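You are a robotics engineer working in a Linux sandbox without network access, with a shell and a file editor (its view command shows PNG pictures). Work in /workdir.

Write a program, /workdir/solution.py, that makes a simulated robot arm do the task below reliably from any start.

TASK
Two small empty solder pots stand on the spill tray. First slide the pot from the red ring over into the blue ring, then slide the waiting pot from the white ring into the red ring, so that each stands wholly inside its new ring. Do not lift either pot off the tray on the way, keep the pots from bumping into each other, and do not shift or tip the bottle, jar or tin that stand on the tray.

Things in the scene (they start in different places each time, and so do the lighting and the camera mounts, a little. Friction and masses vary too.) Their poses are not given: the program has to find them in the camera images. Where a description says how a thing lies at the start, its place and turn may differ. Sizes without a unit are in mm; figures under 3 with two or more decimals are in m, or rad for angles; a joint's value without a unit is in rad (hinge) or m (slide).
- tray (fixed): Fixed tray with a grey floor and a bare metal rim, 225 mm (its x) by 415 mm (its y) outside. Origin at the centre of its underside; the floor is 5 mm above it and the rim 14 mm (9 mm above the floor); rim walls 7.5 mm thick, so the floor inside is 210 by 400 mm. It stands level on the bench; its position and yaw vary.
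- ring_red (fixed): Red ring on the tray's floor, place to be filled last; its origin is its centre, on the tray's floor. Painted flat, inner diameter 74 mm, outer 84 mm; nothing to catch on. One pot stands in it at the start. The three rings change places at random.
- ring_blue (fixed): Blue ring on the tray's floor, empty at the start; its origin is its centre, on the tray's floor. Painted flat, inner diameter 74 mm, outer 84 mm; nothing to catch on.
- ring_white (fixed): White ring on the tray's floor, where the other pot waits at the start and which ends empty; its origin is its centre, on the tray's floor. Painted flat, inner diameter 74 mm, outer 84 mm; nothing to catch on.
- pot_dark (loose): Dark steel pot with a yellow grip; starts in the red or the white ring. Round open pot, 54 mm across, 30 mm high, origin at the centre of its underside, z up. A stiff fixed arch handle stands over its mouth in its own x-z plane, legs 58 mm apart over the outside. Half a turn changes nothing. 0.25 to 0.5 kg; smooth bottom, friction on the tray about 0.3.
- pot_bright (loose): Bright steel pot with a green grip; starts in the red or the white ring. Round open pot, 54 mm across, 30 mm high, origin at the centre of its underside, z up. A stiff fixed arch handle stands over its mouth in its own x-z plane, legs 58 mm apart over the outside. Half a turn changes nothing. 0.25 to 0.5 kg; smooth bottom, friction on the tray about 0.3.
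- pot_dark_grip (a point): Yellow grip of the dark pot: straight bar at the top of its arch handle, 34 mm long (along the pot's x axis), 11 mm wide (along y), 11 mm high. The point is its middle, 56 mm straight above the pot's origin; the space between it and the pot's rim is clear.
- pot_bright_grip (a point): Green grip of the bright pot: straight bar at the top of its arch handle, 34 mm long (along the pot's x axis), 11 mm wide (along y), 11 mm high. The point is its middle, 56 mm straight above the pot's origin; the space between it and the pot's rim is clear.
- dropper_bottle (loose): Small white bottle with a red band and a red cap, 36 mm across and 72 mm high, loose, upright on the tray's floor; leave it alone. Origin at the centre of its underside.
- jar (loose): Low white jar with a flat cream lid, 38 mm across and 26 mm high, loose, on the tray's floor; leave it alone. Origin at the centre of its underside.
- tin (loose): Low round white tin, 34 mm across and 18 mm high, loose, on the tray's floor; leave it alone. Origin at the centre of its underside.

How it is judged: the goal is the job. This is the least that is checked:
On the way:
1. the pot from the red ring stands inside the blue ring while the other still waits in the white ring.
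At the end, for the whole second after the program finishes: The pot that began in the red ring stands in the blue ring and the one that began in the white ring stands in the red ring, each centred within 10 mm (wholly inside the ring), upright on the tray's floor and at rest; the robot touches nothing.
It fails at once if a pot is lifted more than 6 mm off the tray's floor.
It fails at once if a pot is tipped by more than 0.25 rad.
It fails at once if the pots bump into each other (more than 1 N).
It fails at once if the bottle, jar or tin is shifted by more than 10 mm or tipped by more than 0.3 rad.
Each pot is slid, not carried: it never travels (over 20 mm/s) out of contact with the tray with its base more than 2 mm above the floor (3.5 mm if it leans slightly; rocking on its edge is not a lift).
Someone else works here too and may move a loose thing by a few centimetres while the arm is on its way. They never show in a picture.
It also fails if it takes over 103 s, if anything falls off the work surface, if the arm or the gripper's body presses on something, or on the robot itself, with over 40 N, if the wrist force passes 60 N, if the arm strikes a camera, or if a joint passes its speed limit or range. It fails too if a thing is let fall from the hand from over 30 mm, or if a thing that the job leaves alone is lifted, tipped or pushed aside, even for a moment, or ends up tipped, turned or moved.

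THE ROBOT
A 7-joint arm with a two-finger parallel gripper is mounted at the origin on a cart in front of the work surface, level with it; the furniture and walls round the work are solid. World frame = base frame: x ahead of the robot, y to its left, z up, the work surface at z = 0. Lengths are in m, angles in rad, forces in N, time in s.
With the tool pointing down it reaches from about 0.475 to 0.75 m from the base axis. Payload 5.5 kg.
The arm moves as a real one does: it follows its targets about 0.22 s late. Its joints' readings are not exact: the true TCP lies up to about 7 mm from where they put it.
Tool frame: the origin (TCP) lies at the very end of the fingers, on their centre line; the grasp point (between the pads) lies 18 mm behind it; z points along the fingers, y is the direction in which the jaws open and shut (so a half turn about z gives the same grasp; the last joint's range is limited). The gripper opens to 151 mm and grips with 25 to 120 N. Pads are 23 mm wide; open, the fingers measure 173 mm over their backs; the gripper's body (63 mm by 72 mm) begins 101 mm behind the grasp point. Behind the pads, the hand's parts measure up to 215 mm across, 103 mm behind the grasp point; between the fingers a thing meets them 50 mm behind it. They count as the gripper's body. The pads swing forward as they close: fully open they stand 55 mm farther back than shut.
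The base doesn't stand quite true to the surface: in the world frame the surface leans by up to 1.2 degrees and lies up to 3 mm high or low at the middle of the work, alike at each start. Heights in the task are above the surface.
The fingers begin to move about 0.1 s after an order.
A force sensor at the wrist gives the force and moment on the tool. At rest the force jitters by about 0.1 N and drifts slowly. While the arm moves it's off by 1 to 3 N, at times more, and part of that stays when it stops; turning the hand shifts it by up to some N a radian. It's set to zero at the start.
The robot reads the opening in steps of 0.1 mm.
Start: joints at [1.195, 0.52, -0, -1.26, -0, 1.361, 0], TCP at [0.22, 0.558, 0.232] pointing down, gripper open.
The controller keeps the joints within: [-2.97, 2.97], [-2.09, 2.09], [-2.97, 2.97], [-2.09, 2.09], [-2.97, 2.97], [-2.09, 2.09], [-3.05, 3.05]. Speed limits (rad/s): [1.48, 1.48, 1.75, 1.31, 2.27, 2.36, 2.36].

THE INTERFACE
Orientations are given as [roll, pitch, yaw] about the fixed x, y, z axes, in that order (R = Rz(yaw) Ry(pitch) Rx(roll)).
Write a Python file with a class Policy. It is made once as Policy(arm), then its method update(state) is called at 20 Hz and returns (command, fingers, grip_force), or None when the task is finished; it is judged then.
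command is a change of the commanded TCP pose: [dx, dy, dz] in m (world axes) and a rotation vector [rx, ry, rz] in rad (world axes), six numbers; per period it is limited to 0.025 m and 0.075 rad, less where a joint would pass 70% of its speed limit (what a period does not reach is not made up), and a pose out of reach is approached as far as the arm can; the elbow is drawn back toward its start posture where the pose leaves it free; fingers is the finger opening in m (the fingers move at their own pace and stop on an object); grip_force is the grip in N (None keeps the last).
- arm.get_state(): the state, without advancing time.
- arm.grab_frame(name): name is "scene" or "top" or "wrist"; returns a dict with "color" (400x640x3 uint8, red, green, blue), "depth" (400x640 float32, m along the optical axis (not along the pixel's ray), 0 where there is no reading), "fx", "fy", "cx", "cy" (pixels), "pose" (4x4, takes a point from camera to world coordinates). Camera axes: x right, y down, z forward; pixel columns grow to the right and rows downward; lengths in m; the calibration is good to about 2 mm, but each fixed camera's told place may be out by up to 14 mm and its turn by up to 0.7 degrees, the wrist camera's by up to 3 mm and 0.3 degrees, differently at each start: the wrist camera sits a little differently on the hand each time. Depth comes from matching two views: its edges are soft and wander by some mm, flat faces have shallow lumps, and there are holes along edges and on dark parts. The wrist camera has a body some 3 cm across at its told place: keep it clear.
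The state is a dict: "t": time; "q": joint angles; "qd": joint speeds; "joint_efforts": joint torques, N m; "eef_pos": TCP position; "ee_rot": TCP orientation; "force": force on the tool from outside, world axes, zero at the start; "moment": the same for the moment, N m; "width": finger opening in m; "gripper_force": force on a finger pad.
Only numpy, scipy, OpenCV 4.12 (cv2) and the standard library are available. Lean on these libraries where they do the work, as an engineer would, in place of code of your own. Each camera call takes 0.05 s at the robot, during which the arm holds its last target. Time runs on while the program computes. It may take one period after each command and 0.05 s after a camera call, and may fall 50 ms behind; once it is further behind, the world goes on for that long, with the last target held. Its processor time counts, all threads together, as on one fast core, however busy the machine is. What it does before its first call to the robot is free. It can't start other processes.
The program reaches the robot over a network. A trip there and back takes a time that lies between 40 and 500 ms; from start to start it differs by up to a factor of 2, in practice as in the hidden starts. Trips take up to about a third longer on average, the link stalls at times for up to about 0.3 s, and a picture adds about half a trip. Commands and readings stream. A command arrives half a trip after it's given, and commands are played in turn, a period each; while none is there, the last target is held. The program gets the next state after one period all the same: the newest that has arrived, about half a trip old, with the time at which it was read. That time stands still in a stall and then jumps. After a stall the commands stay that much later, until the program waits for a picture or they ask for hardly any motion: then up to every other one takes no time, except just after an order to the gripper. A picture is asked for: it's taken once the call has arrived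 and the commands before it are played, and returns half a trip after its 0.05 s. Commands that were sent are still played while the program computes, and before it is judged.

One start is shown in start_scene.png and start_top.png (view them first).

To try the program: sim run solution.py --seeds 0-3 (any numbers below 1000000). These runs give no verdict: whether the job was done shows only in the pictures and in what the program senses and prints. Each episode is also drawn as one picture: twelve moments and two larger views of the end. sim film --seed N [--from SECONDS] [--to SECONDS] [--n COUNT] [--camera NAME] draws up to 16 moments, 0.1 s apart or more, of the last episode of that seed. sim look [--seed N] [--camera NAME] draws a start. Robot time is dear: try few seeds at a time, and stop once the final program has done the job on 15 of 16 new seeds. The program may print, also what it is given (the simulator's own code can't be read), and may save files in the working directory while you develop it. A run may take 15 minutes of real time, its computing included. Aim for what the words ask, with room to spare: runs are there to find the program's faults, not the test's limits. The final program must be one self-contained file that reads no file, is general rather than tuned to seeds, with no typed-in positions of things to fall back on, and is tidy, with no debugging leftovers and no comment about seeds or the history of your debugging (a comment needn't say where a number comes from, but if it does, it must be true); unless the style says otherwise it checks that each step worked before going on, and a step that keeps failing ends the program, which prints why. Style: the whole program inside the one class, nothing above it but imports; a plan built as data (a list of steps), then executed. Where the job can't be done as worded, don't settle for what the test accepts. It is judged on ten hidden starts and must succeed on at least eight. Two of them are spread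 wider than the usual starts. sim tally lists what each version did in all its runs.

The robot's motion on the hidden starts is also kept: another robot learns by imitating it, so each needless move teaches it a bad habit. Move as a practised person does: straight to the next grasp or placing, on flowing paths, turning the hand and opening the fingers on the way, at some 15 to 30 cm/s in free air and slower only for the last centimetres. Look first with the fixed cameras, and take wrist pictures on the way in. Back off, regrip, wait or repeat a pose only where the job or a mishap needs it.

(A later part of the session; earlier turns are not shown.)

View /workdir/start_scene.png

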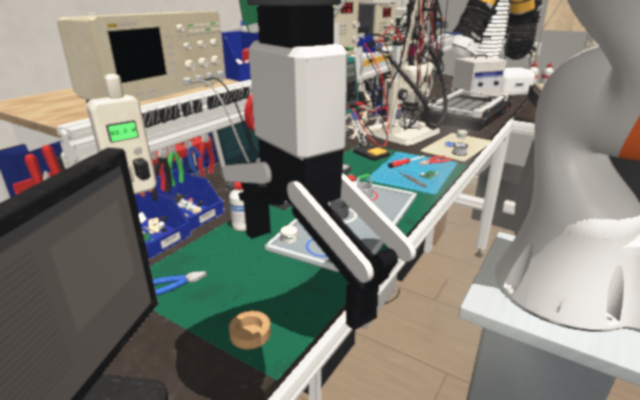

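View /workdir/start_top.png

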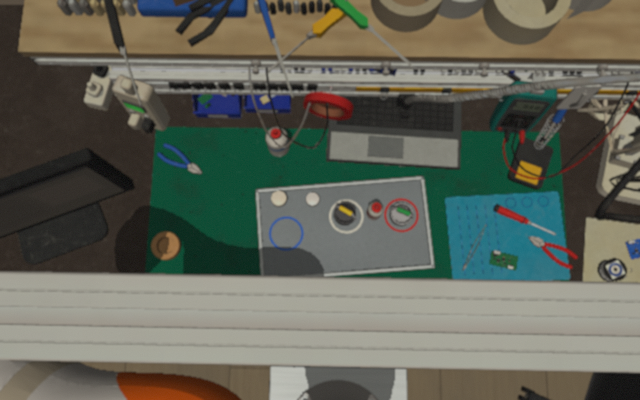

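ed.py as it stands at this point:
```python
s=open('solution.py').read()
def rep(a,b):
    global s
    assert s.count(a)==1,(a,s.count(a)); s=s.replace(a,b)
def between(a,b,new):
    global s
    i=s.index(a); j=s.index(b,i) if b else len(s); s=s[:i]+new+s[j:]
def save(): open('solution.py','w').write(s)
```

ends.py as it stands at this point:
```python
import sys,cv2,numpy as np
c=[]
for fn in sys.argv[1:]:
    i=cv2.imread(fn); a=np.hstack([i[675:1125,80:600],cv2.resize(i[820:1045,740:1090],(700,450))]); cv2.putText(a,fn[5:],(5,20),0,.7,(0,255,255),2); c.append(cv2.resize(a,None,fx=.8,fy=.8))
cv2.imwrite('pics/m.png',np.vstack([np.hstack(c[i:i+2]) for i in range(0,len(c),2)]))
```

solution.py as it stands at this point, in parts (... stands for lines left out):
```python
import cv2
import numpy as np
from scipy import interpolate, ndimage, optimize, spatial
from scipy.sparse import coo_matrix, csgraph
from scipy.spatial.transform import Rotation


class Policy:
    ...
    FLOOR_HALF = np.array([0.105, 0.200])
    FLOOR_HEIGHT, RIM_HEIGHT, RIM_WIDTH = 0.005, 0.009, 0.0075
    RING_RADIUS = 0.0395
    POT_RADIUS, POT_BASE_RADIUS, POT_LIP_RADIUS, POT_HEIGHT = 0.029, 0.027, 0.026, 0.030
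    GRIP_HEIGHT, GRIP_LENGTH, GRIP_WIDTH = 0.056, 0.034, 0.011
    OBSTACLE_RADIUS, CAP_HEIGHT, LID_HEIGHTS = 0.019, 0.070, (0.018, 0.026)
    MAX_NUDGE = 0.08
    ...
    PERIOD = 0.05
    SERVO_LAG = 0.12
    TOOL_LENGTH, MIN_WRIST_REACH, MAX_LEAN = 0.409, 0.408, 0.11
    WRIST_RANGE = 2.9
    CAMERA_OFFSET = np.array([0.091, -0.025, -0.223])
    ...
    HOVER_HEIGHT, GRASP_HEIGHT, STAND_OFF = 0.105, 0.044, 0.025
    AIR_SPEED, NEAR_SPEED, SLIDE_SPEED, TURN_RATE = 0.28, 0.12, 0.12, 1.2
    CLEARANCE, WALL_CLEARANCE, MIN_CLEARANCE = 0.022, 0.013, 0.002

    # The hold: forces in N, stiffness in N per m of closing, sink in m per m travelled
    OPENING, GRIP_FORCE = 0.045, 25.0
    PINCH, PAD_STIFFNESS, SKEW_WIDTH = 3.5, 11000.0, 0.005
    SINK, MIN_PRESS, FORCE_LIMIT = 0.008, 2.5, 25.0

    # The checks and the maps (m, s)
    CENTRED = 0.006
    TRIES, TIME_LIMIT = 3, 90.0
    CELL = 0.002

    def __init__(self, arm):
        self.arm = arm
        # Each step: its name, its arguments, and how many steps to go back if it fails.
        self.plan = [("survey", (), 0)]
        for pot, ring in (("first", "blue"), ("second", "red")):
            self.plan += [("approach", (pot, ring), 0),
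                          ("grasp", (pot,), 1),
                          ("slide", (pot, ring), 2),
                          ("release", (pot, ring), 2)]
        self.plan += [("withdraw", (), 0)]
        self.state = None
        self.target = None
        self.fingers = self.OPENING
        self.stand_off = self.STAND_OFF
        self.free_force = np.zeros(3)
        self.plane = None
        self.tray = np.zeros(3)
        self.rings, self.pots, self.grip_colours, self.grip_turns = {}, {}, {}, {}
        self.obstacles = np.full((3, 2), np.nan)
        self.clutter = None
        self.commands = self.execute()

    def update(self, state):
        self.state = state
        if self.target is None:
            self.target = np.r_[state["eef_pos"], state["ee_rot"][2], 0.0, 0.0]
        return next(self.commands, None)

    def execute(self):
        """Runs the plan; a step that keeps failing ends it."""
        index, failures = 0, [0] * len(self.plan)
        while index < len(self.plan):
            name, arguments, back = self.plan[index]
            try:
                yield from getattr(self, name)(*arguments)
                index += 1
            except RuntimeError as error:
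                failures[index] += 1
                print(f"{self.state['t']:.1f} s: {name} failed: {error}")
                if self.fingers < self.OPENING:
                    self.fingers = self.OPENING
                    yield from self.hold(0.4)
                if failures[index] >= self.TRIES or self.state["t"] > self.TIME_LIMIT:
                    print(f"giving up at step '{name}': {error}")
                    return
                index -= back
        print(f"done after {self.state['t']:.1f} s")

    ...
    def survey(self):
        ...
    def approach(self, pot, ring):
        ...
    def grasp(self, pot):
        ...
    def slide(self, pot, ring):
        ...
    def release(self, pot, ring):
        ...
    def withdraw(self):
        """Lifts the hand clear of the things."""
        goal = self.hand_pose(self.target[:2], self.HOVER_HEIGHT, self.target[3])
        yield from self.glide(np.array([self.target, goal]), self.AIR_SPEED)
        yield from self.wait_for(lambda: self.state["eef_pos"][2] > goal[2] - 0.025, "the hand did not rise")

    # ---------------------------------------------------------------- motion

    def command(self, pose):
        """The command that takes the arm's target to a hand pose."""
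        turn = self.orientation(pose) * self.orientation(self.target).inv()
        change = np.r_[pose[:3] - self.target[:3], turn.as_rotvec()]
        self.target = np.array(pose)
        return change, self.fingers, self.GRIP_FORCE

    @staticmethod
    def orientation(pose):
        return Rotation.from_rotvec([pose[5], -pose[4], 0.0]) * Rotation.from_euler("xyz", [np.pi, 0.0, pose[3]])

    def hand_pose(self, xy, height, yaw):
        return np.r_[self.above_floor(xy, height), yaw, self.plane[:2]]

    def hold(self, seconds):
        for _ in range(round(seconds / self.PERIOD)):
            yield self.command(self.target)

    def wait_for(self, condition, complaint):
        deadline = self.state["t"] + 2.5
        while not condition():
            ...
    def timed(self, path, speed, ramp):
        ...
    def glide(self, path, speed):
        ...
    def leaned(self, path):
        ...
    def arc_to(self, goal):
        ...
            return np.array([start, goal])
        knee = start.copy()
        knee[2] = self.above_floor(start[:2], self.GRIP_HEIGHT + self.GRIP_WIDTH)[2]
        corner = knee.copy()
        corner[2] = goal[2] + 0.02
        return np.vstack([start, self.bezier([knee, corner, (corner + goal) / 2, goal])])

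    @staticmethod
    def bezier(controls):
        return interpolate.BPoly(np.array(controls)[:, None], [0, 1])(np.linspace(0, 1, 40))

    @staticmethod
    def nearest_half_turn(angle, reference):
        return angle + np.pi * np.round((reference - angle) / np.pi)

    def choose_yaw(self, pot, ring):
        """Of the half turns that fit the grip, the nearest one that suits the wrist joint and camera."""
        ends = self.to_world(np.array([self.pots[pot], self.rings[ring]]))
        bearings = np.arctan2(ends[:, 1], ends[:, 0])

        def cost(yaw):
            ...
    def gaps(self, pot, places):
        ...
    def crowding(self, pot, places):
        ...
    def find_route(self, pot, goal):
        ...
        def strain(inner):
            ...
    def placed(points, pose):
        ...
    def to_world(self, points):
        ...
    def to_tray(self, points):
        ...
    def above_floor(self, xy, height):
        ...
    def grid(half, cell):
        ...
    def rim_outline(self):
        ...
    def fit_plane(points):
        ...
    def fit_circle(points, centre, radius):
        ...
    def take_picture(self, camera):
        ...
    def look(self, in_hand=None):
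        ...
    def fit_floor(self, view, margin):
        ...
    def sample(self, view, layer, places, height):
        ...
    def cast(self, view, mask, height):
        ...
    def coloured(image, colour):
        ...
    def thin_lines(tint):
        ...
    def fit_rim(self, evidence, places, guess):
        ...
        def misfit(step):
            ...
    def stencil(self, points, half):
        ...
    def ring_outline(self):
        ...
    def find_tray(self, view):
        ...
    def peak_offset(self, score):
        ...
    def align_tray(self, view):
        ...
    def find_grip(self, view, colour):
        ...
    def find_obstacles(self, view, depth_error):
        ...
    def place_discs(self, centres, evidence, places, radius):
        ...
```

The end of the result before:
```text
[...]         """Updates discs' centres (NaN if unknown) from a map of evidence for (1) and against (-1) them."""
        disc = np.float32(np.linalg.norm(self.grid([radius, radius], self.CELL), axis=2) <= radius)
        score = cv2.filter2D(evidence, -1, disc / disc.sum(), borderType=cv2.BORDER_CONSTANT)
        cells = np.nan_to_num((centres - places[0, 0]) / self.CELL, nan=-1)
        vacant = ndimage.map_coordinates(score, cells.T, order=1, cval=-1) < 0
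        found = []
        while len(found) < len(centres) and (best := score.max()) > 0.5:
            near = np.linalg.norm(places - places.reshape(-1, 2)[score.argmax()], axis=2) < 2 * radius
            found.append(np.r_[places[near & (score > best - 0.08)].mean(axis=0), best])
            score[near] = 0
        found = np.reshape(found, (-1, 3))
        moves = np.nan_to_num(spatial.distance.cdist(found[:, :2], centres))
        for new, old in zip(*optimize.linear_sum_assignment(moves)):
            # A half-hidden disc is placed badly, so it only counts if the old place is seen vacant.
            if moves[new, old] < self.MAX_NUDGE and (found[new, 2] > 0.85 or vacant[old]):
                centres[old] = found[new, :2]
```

```bash
cd /workdir; python - <<'E'
from ed import *
between("        # Each step: its name","        self.state = None",'''        # Each step: its name, its arguments, and how many steps to go back if it fails.
        self.plan = [("survey", (), 0),
                     *self.steps_to_move("first", "blue"),
                     *self.steps_to_move("second", "red"),
                     ("withdraw", (), 0),
                     ("review", ("first", "blue"), 0)]
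''')
rep('''    def update(self, state):''','''    @staticmethod
    def steps_to_move(pot, ring):
        return [("approach", (pot, ring), 0),
                ("grasp", (pot,), 1),
                ("slide", (pot, ring), 2),
                ("release", (pot, ring), 2)]

    def update(self, state):''')
rep("index, failures = 0, [0] * len(self.plan)","index, failures = 0, Counter()")
rep("import cv2\n","from collections import Counter\n\nimport cv2\n")
rep('''"the hand did not rise")
''','''"the hand did not rise")

    def review(self, pot, ring):
        """Adds steps to put a pot back if it was seen outside its ring after it had been placed."""
        if np.linalg.norm(self.pots[pot] - self.rings[ring]) > self.INSIDE:
            print(f"the {pot} pot has left the {ring} ring")
            self.plan += [*self.steps_to_move(pot, ring), ("withdraw", (), 0)]
        yield self.command(self.target)
''')
rep("CENTRED = 0.006","CENTRED, INSIDE = 0.006, 0.010")
save()
E
cat solution.py > stress.py; cat >> stress.py <<'E'
Base=Policy
class Policy(Base):
    def slide(s,pot,ring):
        if pot=='first' and not hasattr(s,'x'):
            s.x=1; keep=s.rings[ring].copy(); s.rings[ring]=keep+[.008,0]
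            yield from super().slide(pot,ring); s.rings[ring]=keep
        else: yield from super().slide(pot,ring)
    def review(s,pot,ring):
        s.pots[pot]=s.pots[pot]+[.02,0]; yield from super().review(pot,ring)
E
sim run stress.py --seeds 105
```

```text
seed 105: ran (28.92 s, 0.22 s of it while the program computed)
  peaks (forces smoothed over 0.04 s; joint_speed as a share of its limit): {'wrist_N': 9.41, 'joint_speed': 0.63}
  printed:
    the first pot stands 8.7 mm from the blue ring's centre
    8.8 s: release failed: the pot is off centre
    the first pot stands 0.7 mm from the blue ring's centre
    the second pot stands 2.5 mm from the red ring's centre
    the first pot has left the blue ring
    22.4 s: the first pot has been moved by 21 mm
    the first pot stands 0.2 mm from the blue ring's centre
    done after 27.2 s
seed 105 drawn, picture: /workdir/pics/film_25_105.png
1 run
```

```bash
cd /workdir; sim run solution.py --seeds 200-207 | grep -v drawn; sim run solution.py --seeds 208-215 | grep -v drawn; ls -t pics | head -16
```

```text
seed 200: ran (22.12 s, 0.25 s of it while the program computed)
  peaks (forces smoothed over 0.04 s; joint_speed as a share of its limit): {'wrist_N': 12.9, 'joint_speed': 0.54}
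  printed:
    the first pot stands 1.5 mm from the blue ring's centre
    the second pot stands 3.0 mm from the red ring's centre
    done after 20.5 s
seed 201: ran (20.04 s, 0.23 s of it while the program computed)
  peaks (forces smoothed over 0.04 s; joint_speed as a share of its limit): {'wrist_N': 11.64, 'joint_speed': 0.47}
  printed:
    the first pot stands 2.2 mm from the blue ring's centre
    the second pot stands 4.3 mm from the red ring's centre
    done after 18.4 s
seed 202: ran (19.07 s, 0.17 s of it while the program computed)
  peaks (forces smoothed over 0.04 s; joint_speed as a share of its limit): {'wrist_N': 9.85, 'joint_speed': 0.57}
  printed:
    the first pot stands 1.5 mm from the blue ring's centre
    the second pot stands 2.0 mm from the red ring's centre
    done after 17.4 s
seed 203: ran (17.57 s, 0.18 s of it while the program computed)
  peaks (forces smoothed over 0.04 s; joint_speed as a share of its limit): {'wrist_N': 9.92, 'joint_speed': 0.45}
  printed:
    the first pot stands 1.7 mm from the blue ring's centre
    the second pot stands 1.6 mm from the red ring's centre
    done after 16.0 s
seed 204: ran (19.95 s, 0.23 s of it while the program computed)
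  peaks (forces smoothed over 0.04 s; joint_speed as a share of its limit): {'wrist_N': 12.19, 'joint_speed': 0.44}
  printed:
    the first pot stands 2.2 mm from the blue ring's centre
    the second pot stands 2.6 mm from the red ring's centre
    done after 18.3 s
seed 205: ran (20.53 s, 0.24 s of it while the program computed)
  peaks (forces smoothed over 0.04 s; joint_speed as a share of its limit): {'wrist_N': 10.6, 'joint_speed': 0.57}
  printed:
    the first pot stands 1.6 mm from the blue ring's centre
    the second pot stands 2.6 mm from the red ring's centre
    done after 18.8 s
seed 206: ran (21.59 s, 0.27 s of it while the program computed)
  peaks (forces smoothed over 0.04 s; joint_speed as a share of its limit): {'wrist_N': 12.64, 'joint_speed': 0.48}
  printed:
    the first pot stands 2.2 mm from the blue ring's centre
    the second pot stands 1.9 mm from the red ring's centre
    done after 19.9 s
seed 207: ran (19.7 s, 0.23 s of it while the program computed)
  peaks (forces smoothed over 0.04 s; joint_speed as a share of its limit): {'wrist_N': 11.5, 'joint_speed': 0.6}
  printed:
    the first pot stands 1.7 mm from the blue ring's centre
    the second pot stands 3.5 mm from the red ring's centre
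    done after 18.1 s
8 run
seed 208: ran (17.74 s, 0.23 s of it while the program computed)
  peaks (forces smoothed over 0.04 s; joint_speed as a share of its limit): {'wrist_N': 8.85, 'joint_speed': 0.55}
  printed:
    the first pot stands 2.2 mm from the blue ring's centre
    the second pot stands 2.0 mm from the red ring's centre
    done after 16.2 s
seed 209: ran (20.5 s, 0.22 s of it while the program computed)
  peaks (forces smoothed over 0.04 s; joint_speed as a share of its limit): {'wrist_N': 11.01, 'joint_speed': 0.4}
  printed:
    the first pot stands 3.0 mm from the blue ring's centre
    the second pot stands 2.2 mm from the red ring's centre
    done after 18.8 s
seed 210: ran (18.49 s, 0.23 s of it while the program computed)
  peaks (forces smoothed over 0.04 s; joint_speed as a share of its limit): {'wrist_N': 9.49, 'joint_speed': 0.45}
  printed:
    the first pot stands 1.7 mm from the blue ring's centre
    the second pot stands 1.4 mm from the red ring's centre
    done after 16.8 s
seed 211: ran (19.82 s, 0.24 s of it while the program computed)
  peaks (forces smoothed over 0.04 s; joint_speed as a share of its limit): {'wrist_N': 12.18, 'joint_speed': 0.68}
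  printed:
    the first pot stands 4.0 mm from the blue ring's centre
    the second pot stands 1.3 mm from the red ring's centre
    done after 18.3 s
seed 212: ran (21.72 s, 0.22 s of it while the program computed)
  peaks (forces smoothed over 0.04 s; joint_speed as a share of its limit): {'wrist_N': 9.22, 'joint_speed': 0.6}
  printed:
    the first pot stands 3.2 mm from the blue ring's centre
    the second pot stands 1.0 mm from the red ring's centre
    done after 20.0 s
seed 213: ran (18.77 s, 0.17 s of it while the program computed)
  peaks (forces smoothed over 0.04 s; joint_speed as a share of its limit): {'wrist_N': 13.1, 'joint_speed': 0.58}
  printed:
    the first pot stands 3.5 mm from the blue ring's centre
    the second pot stands 2.6 mm from the red ring's centre
    done after 17.2 s
seed 214: ran (18.35 s, 0.23 s of it while the program computed)
  peaks (forces smoothed over 0.04 s; joint_speed as a share of its limit): {'wrist_N': 11.22, 'joint_speed': 0.46}
  printed:
    the first pot stands 2.2 mm from the blue ring's centre
    the second pot stands 1.8 mm from the red ring's centre
    done after 16.8 s
seed 215: ran (20.4 s, 0.23 s of it while the program computed)
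  peaks (forces smoothed over 0.04 s; joint_speed as a share of its limit): {'wrist_N': 11.16, 'joint_speed': 0.41}
  printed:
    the first pot stands 4.2 mm from the blue ring's centre
    the second pot stands 2.0 mm from the red ring's centre
    done after 18.7 s
8 run
film_41_215.png
film_41_214.png
film_41_213.png
film_41_212.png
film_41_211.png
film_41_210.png
film_41_209.png
film_41_208.png
film_33_207.png
film_33_206.png
film_33_205.png
film_33_204.png
film_33_203.png
film_33_202.png
film_33_201.png
film_33_200.png
```

```bash
cd /workdir; python ends.py pics/film_33_20*.png; mv pics/m.png pics/e1.png; python ends.py pics/film_41_2*.png; mv pics/m.png pics/e2.png; sim film --seed 200 --from 5 --to 17 --n 16 --camera wrist; sim tally | tail -20
```

View /workdir/pics/e1.png

View /workdir/pics/e2.png

```text
picture: /workdir/pics/part_0_200.png
version 1, probe0.py: 2 runs, on seeds 0-1; peak wrist force 0 N, highest fall 0 mm, largest shift of a thing to be left alone 0 mm
version 2, probe1.py: 3 runs, on seeds 0-2; peak wrist force 2 N, highest fall 0 mm, largest shift of a thing to be left alone 0 mm
version 3, stiff.py: 1 runs, on seeds 2; peak wrist force 31 N, highest fall 0 mm, largest shift of a thing to be left alone 0 mm
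version 4, stiff.py: 1 runs, on seeds 3; peak wrist force 23 N, highest fall 0 mm, largest shift of a thing to be left alone 0 mm
version 5, dev.py: 3 runs, on seeds 0-2; peak wrist force 11 N, highest fall 0 mm, largest shift of a thing to be left alone 0 mm
version 6, dev.py: 4 runs, on seeds 2-5; peak wrist force 12 N, highest fall 0 mm, largest shift of a thing to be left alone 0 mm
version 7, stress.py: 1 runs, on seeds 4; peak wrist force 13 N, highest fall 0 mm, largest shift of a thing to be left alone 0 mm
version 8, solution.py: 8 runs, on seeds 100-107; peak wrist force 13 N, highest fall 0 mm, largest shift of a thing to be left alone 0 mm
version 9, dev.py: 1 runs, on seeds 105; peak wrist force 2 N, highest fall 0 mm, largest shift of a thing to be left alone 0 mm
version 10, stress.py: 1 runs, on seeds 105; peak wrist force 9 N, highest fall 0 mm, largest shift of a thing to be left alone 0 mm
version 11, solution.py as it stands: 16 runs, on seeds 200-215; peak wrist force 13 N, highest fall 0 mm, largest shift of a thing to be left alone 0 mm
```

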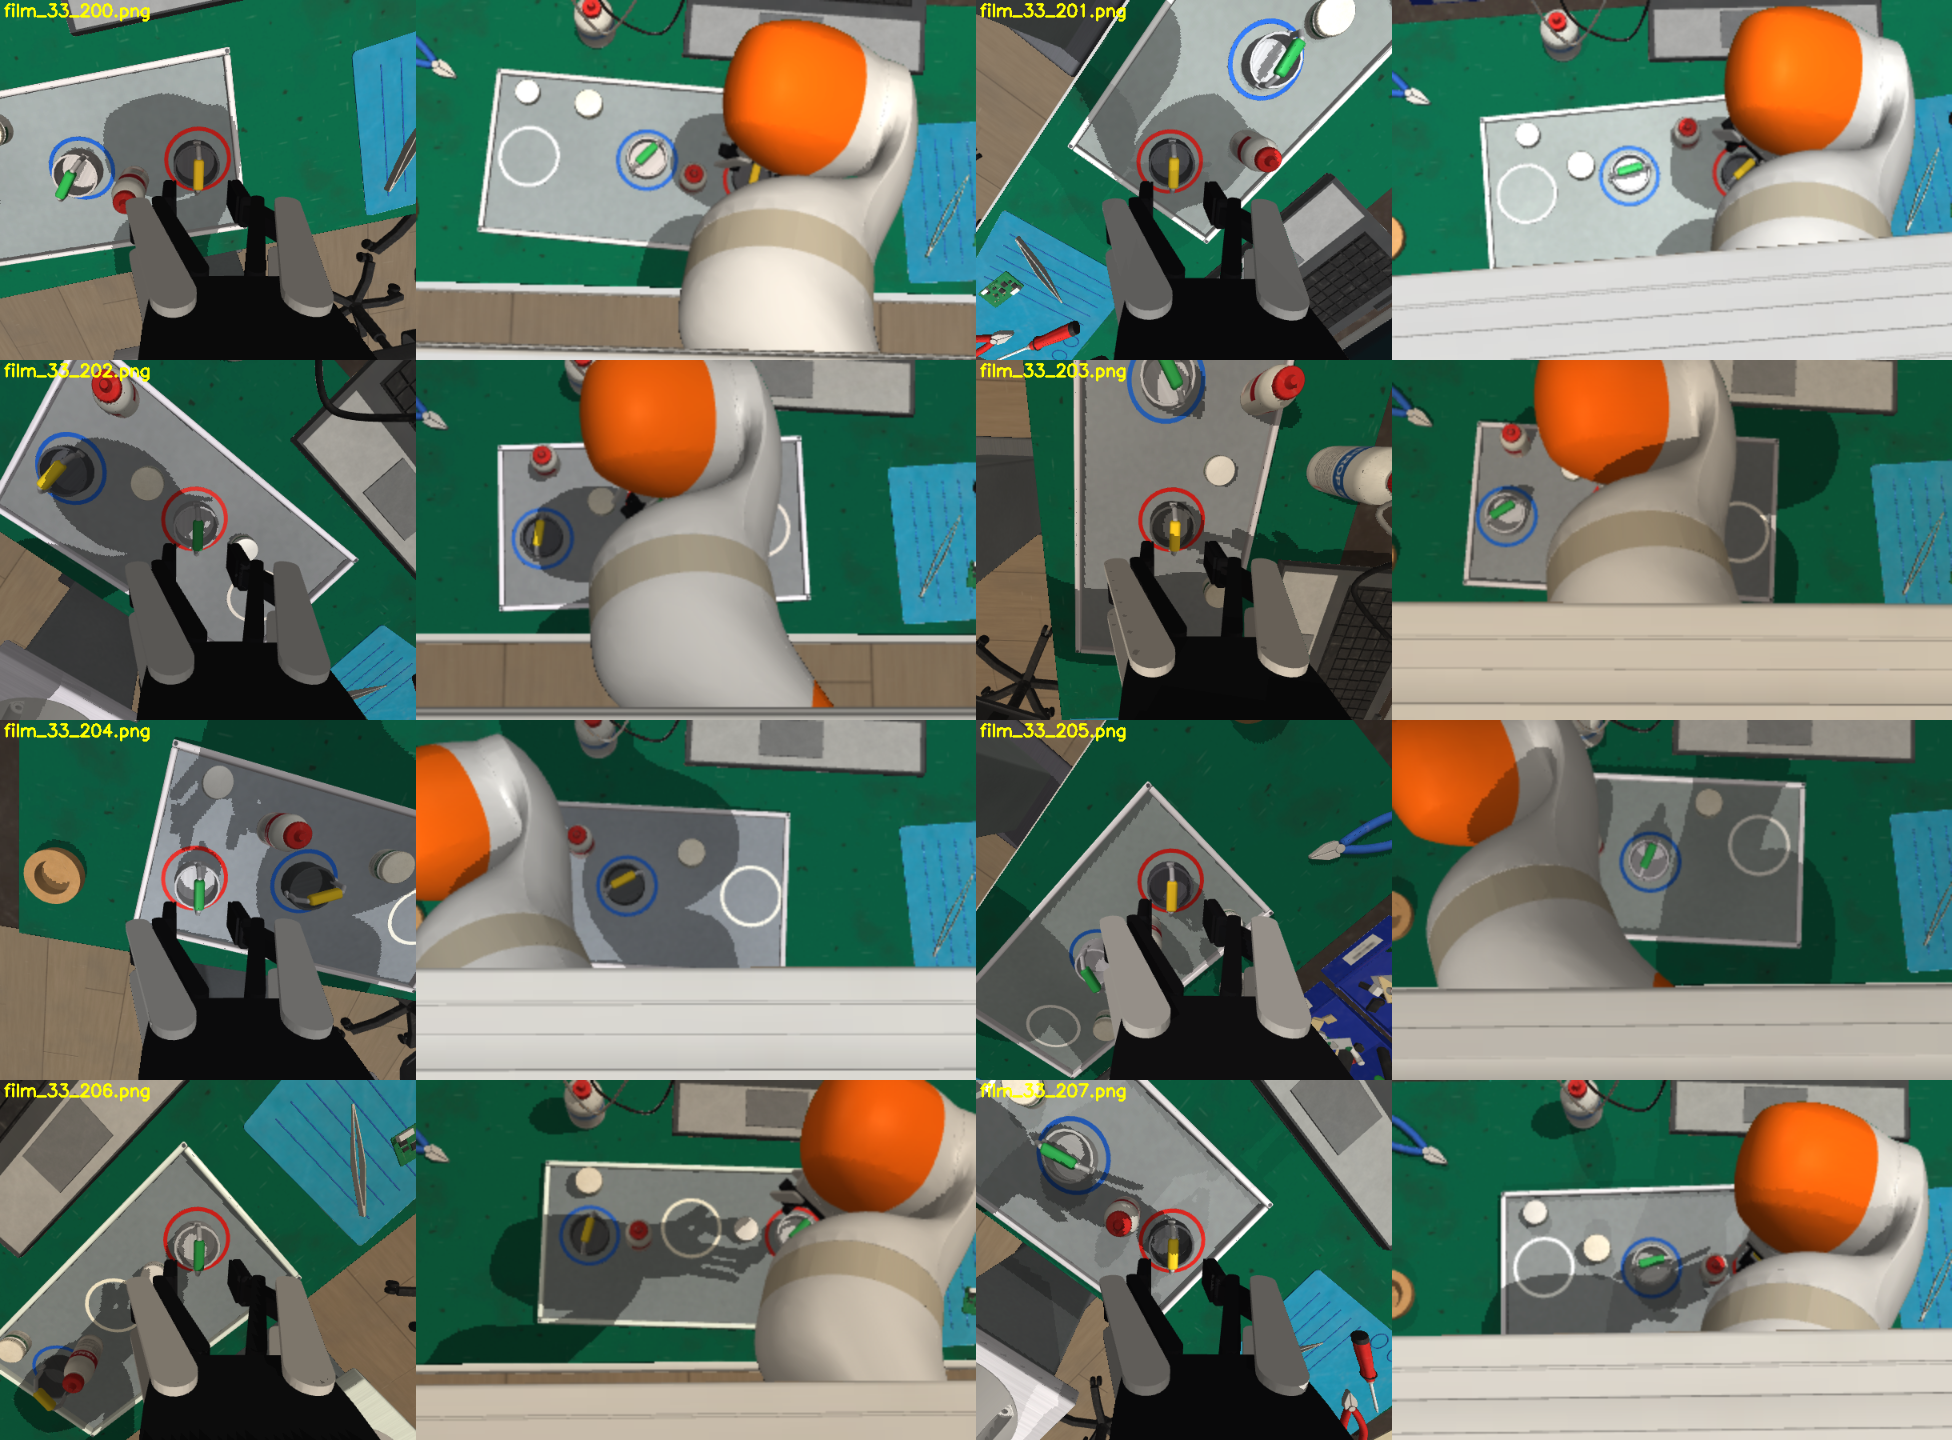

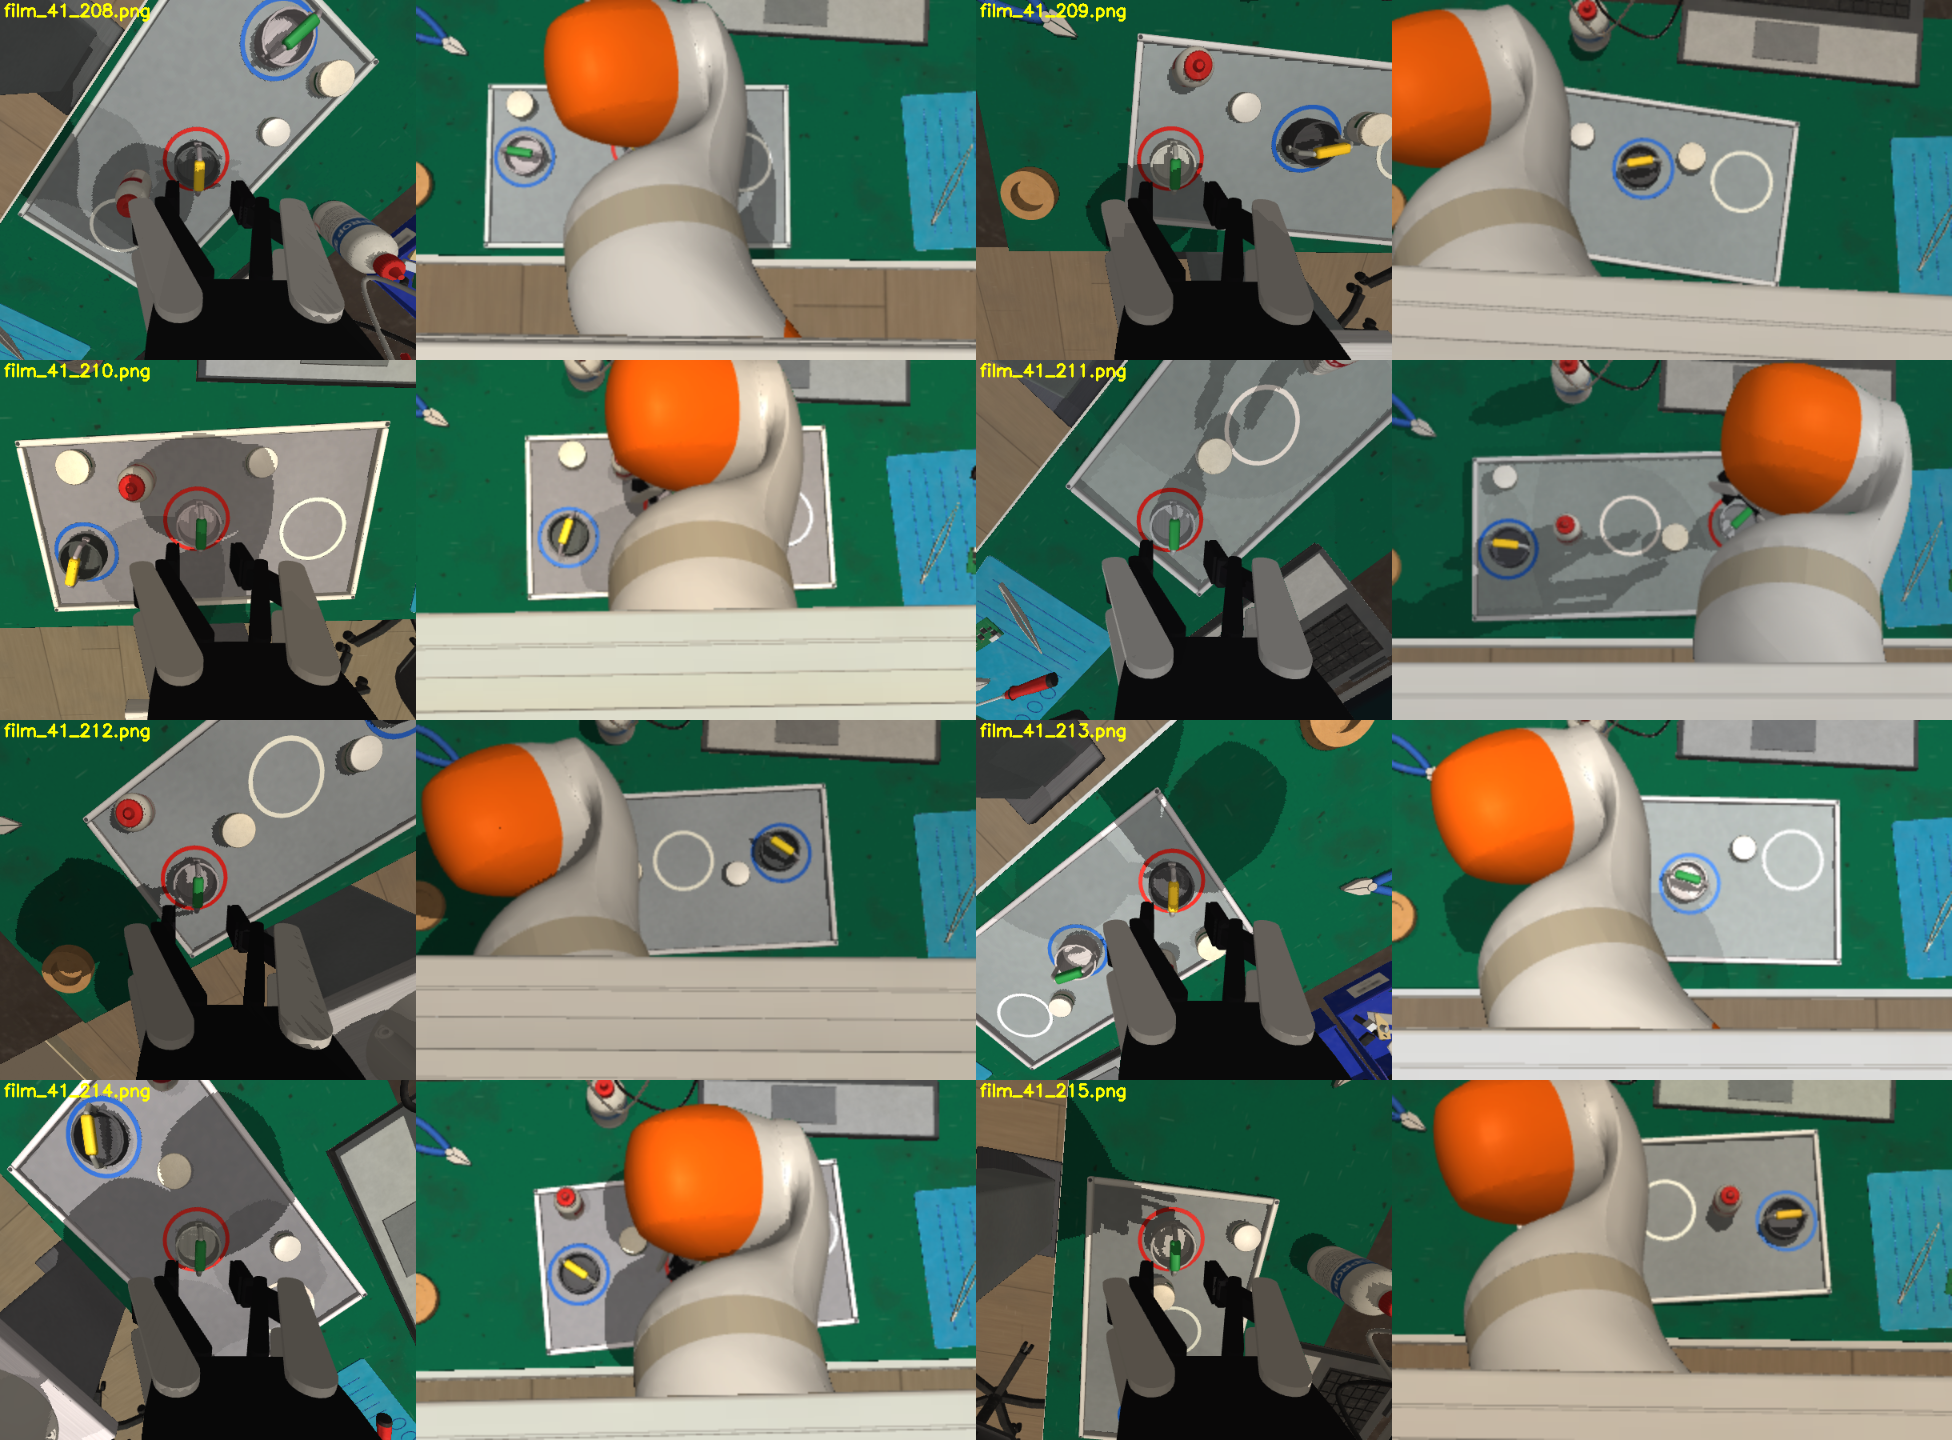

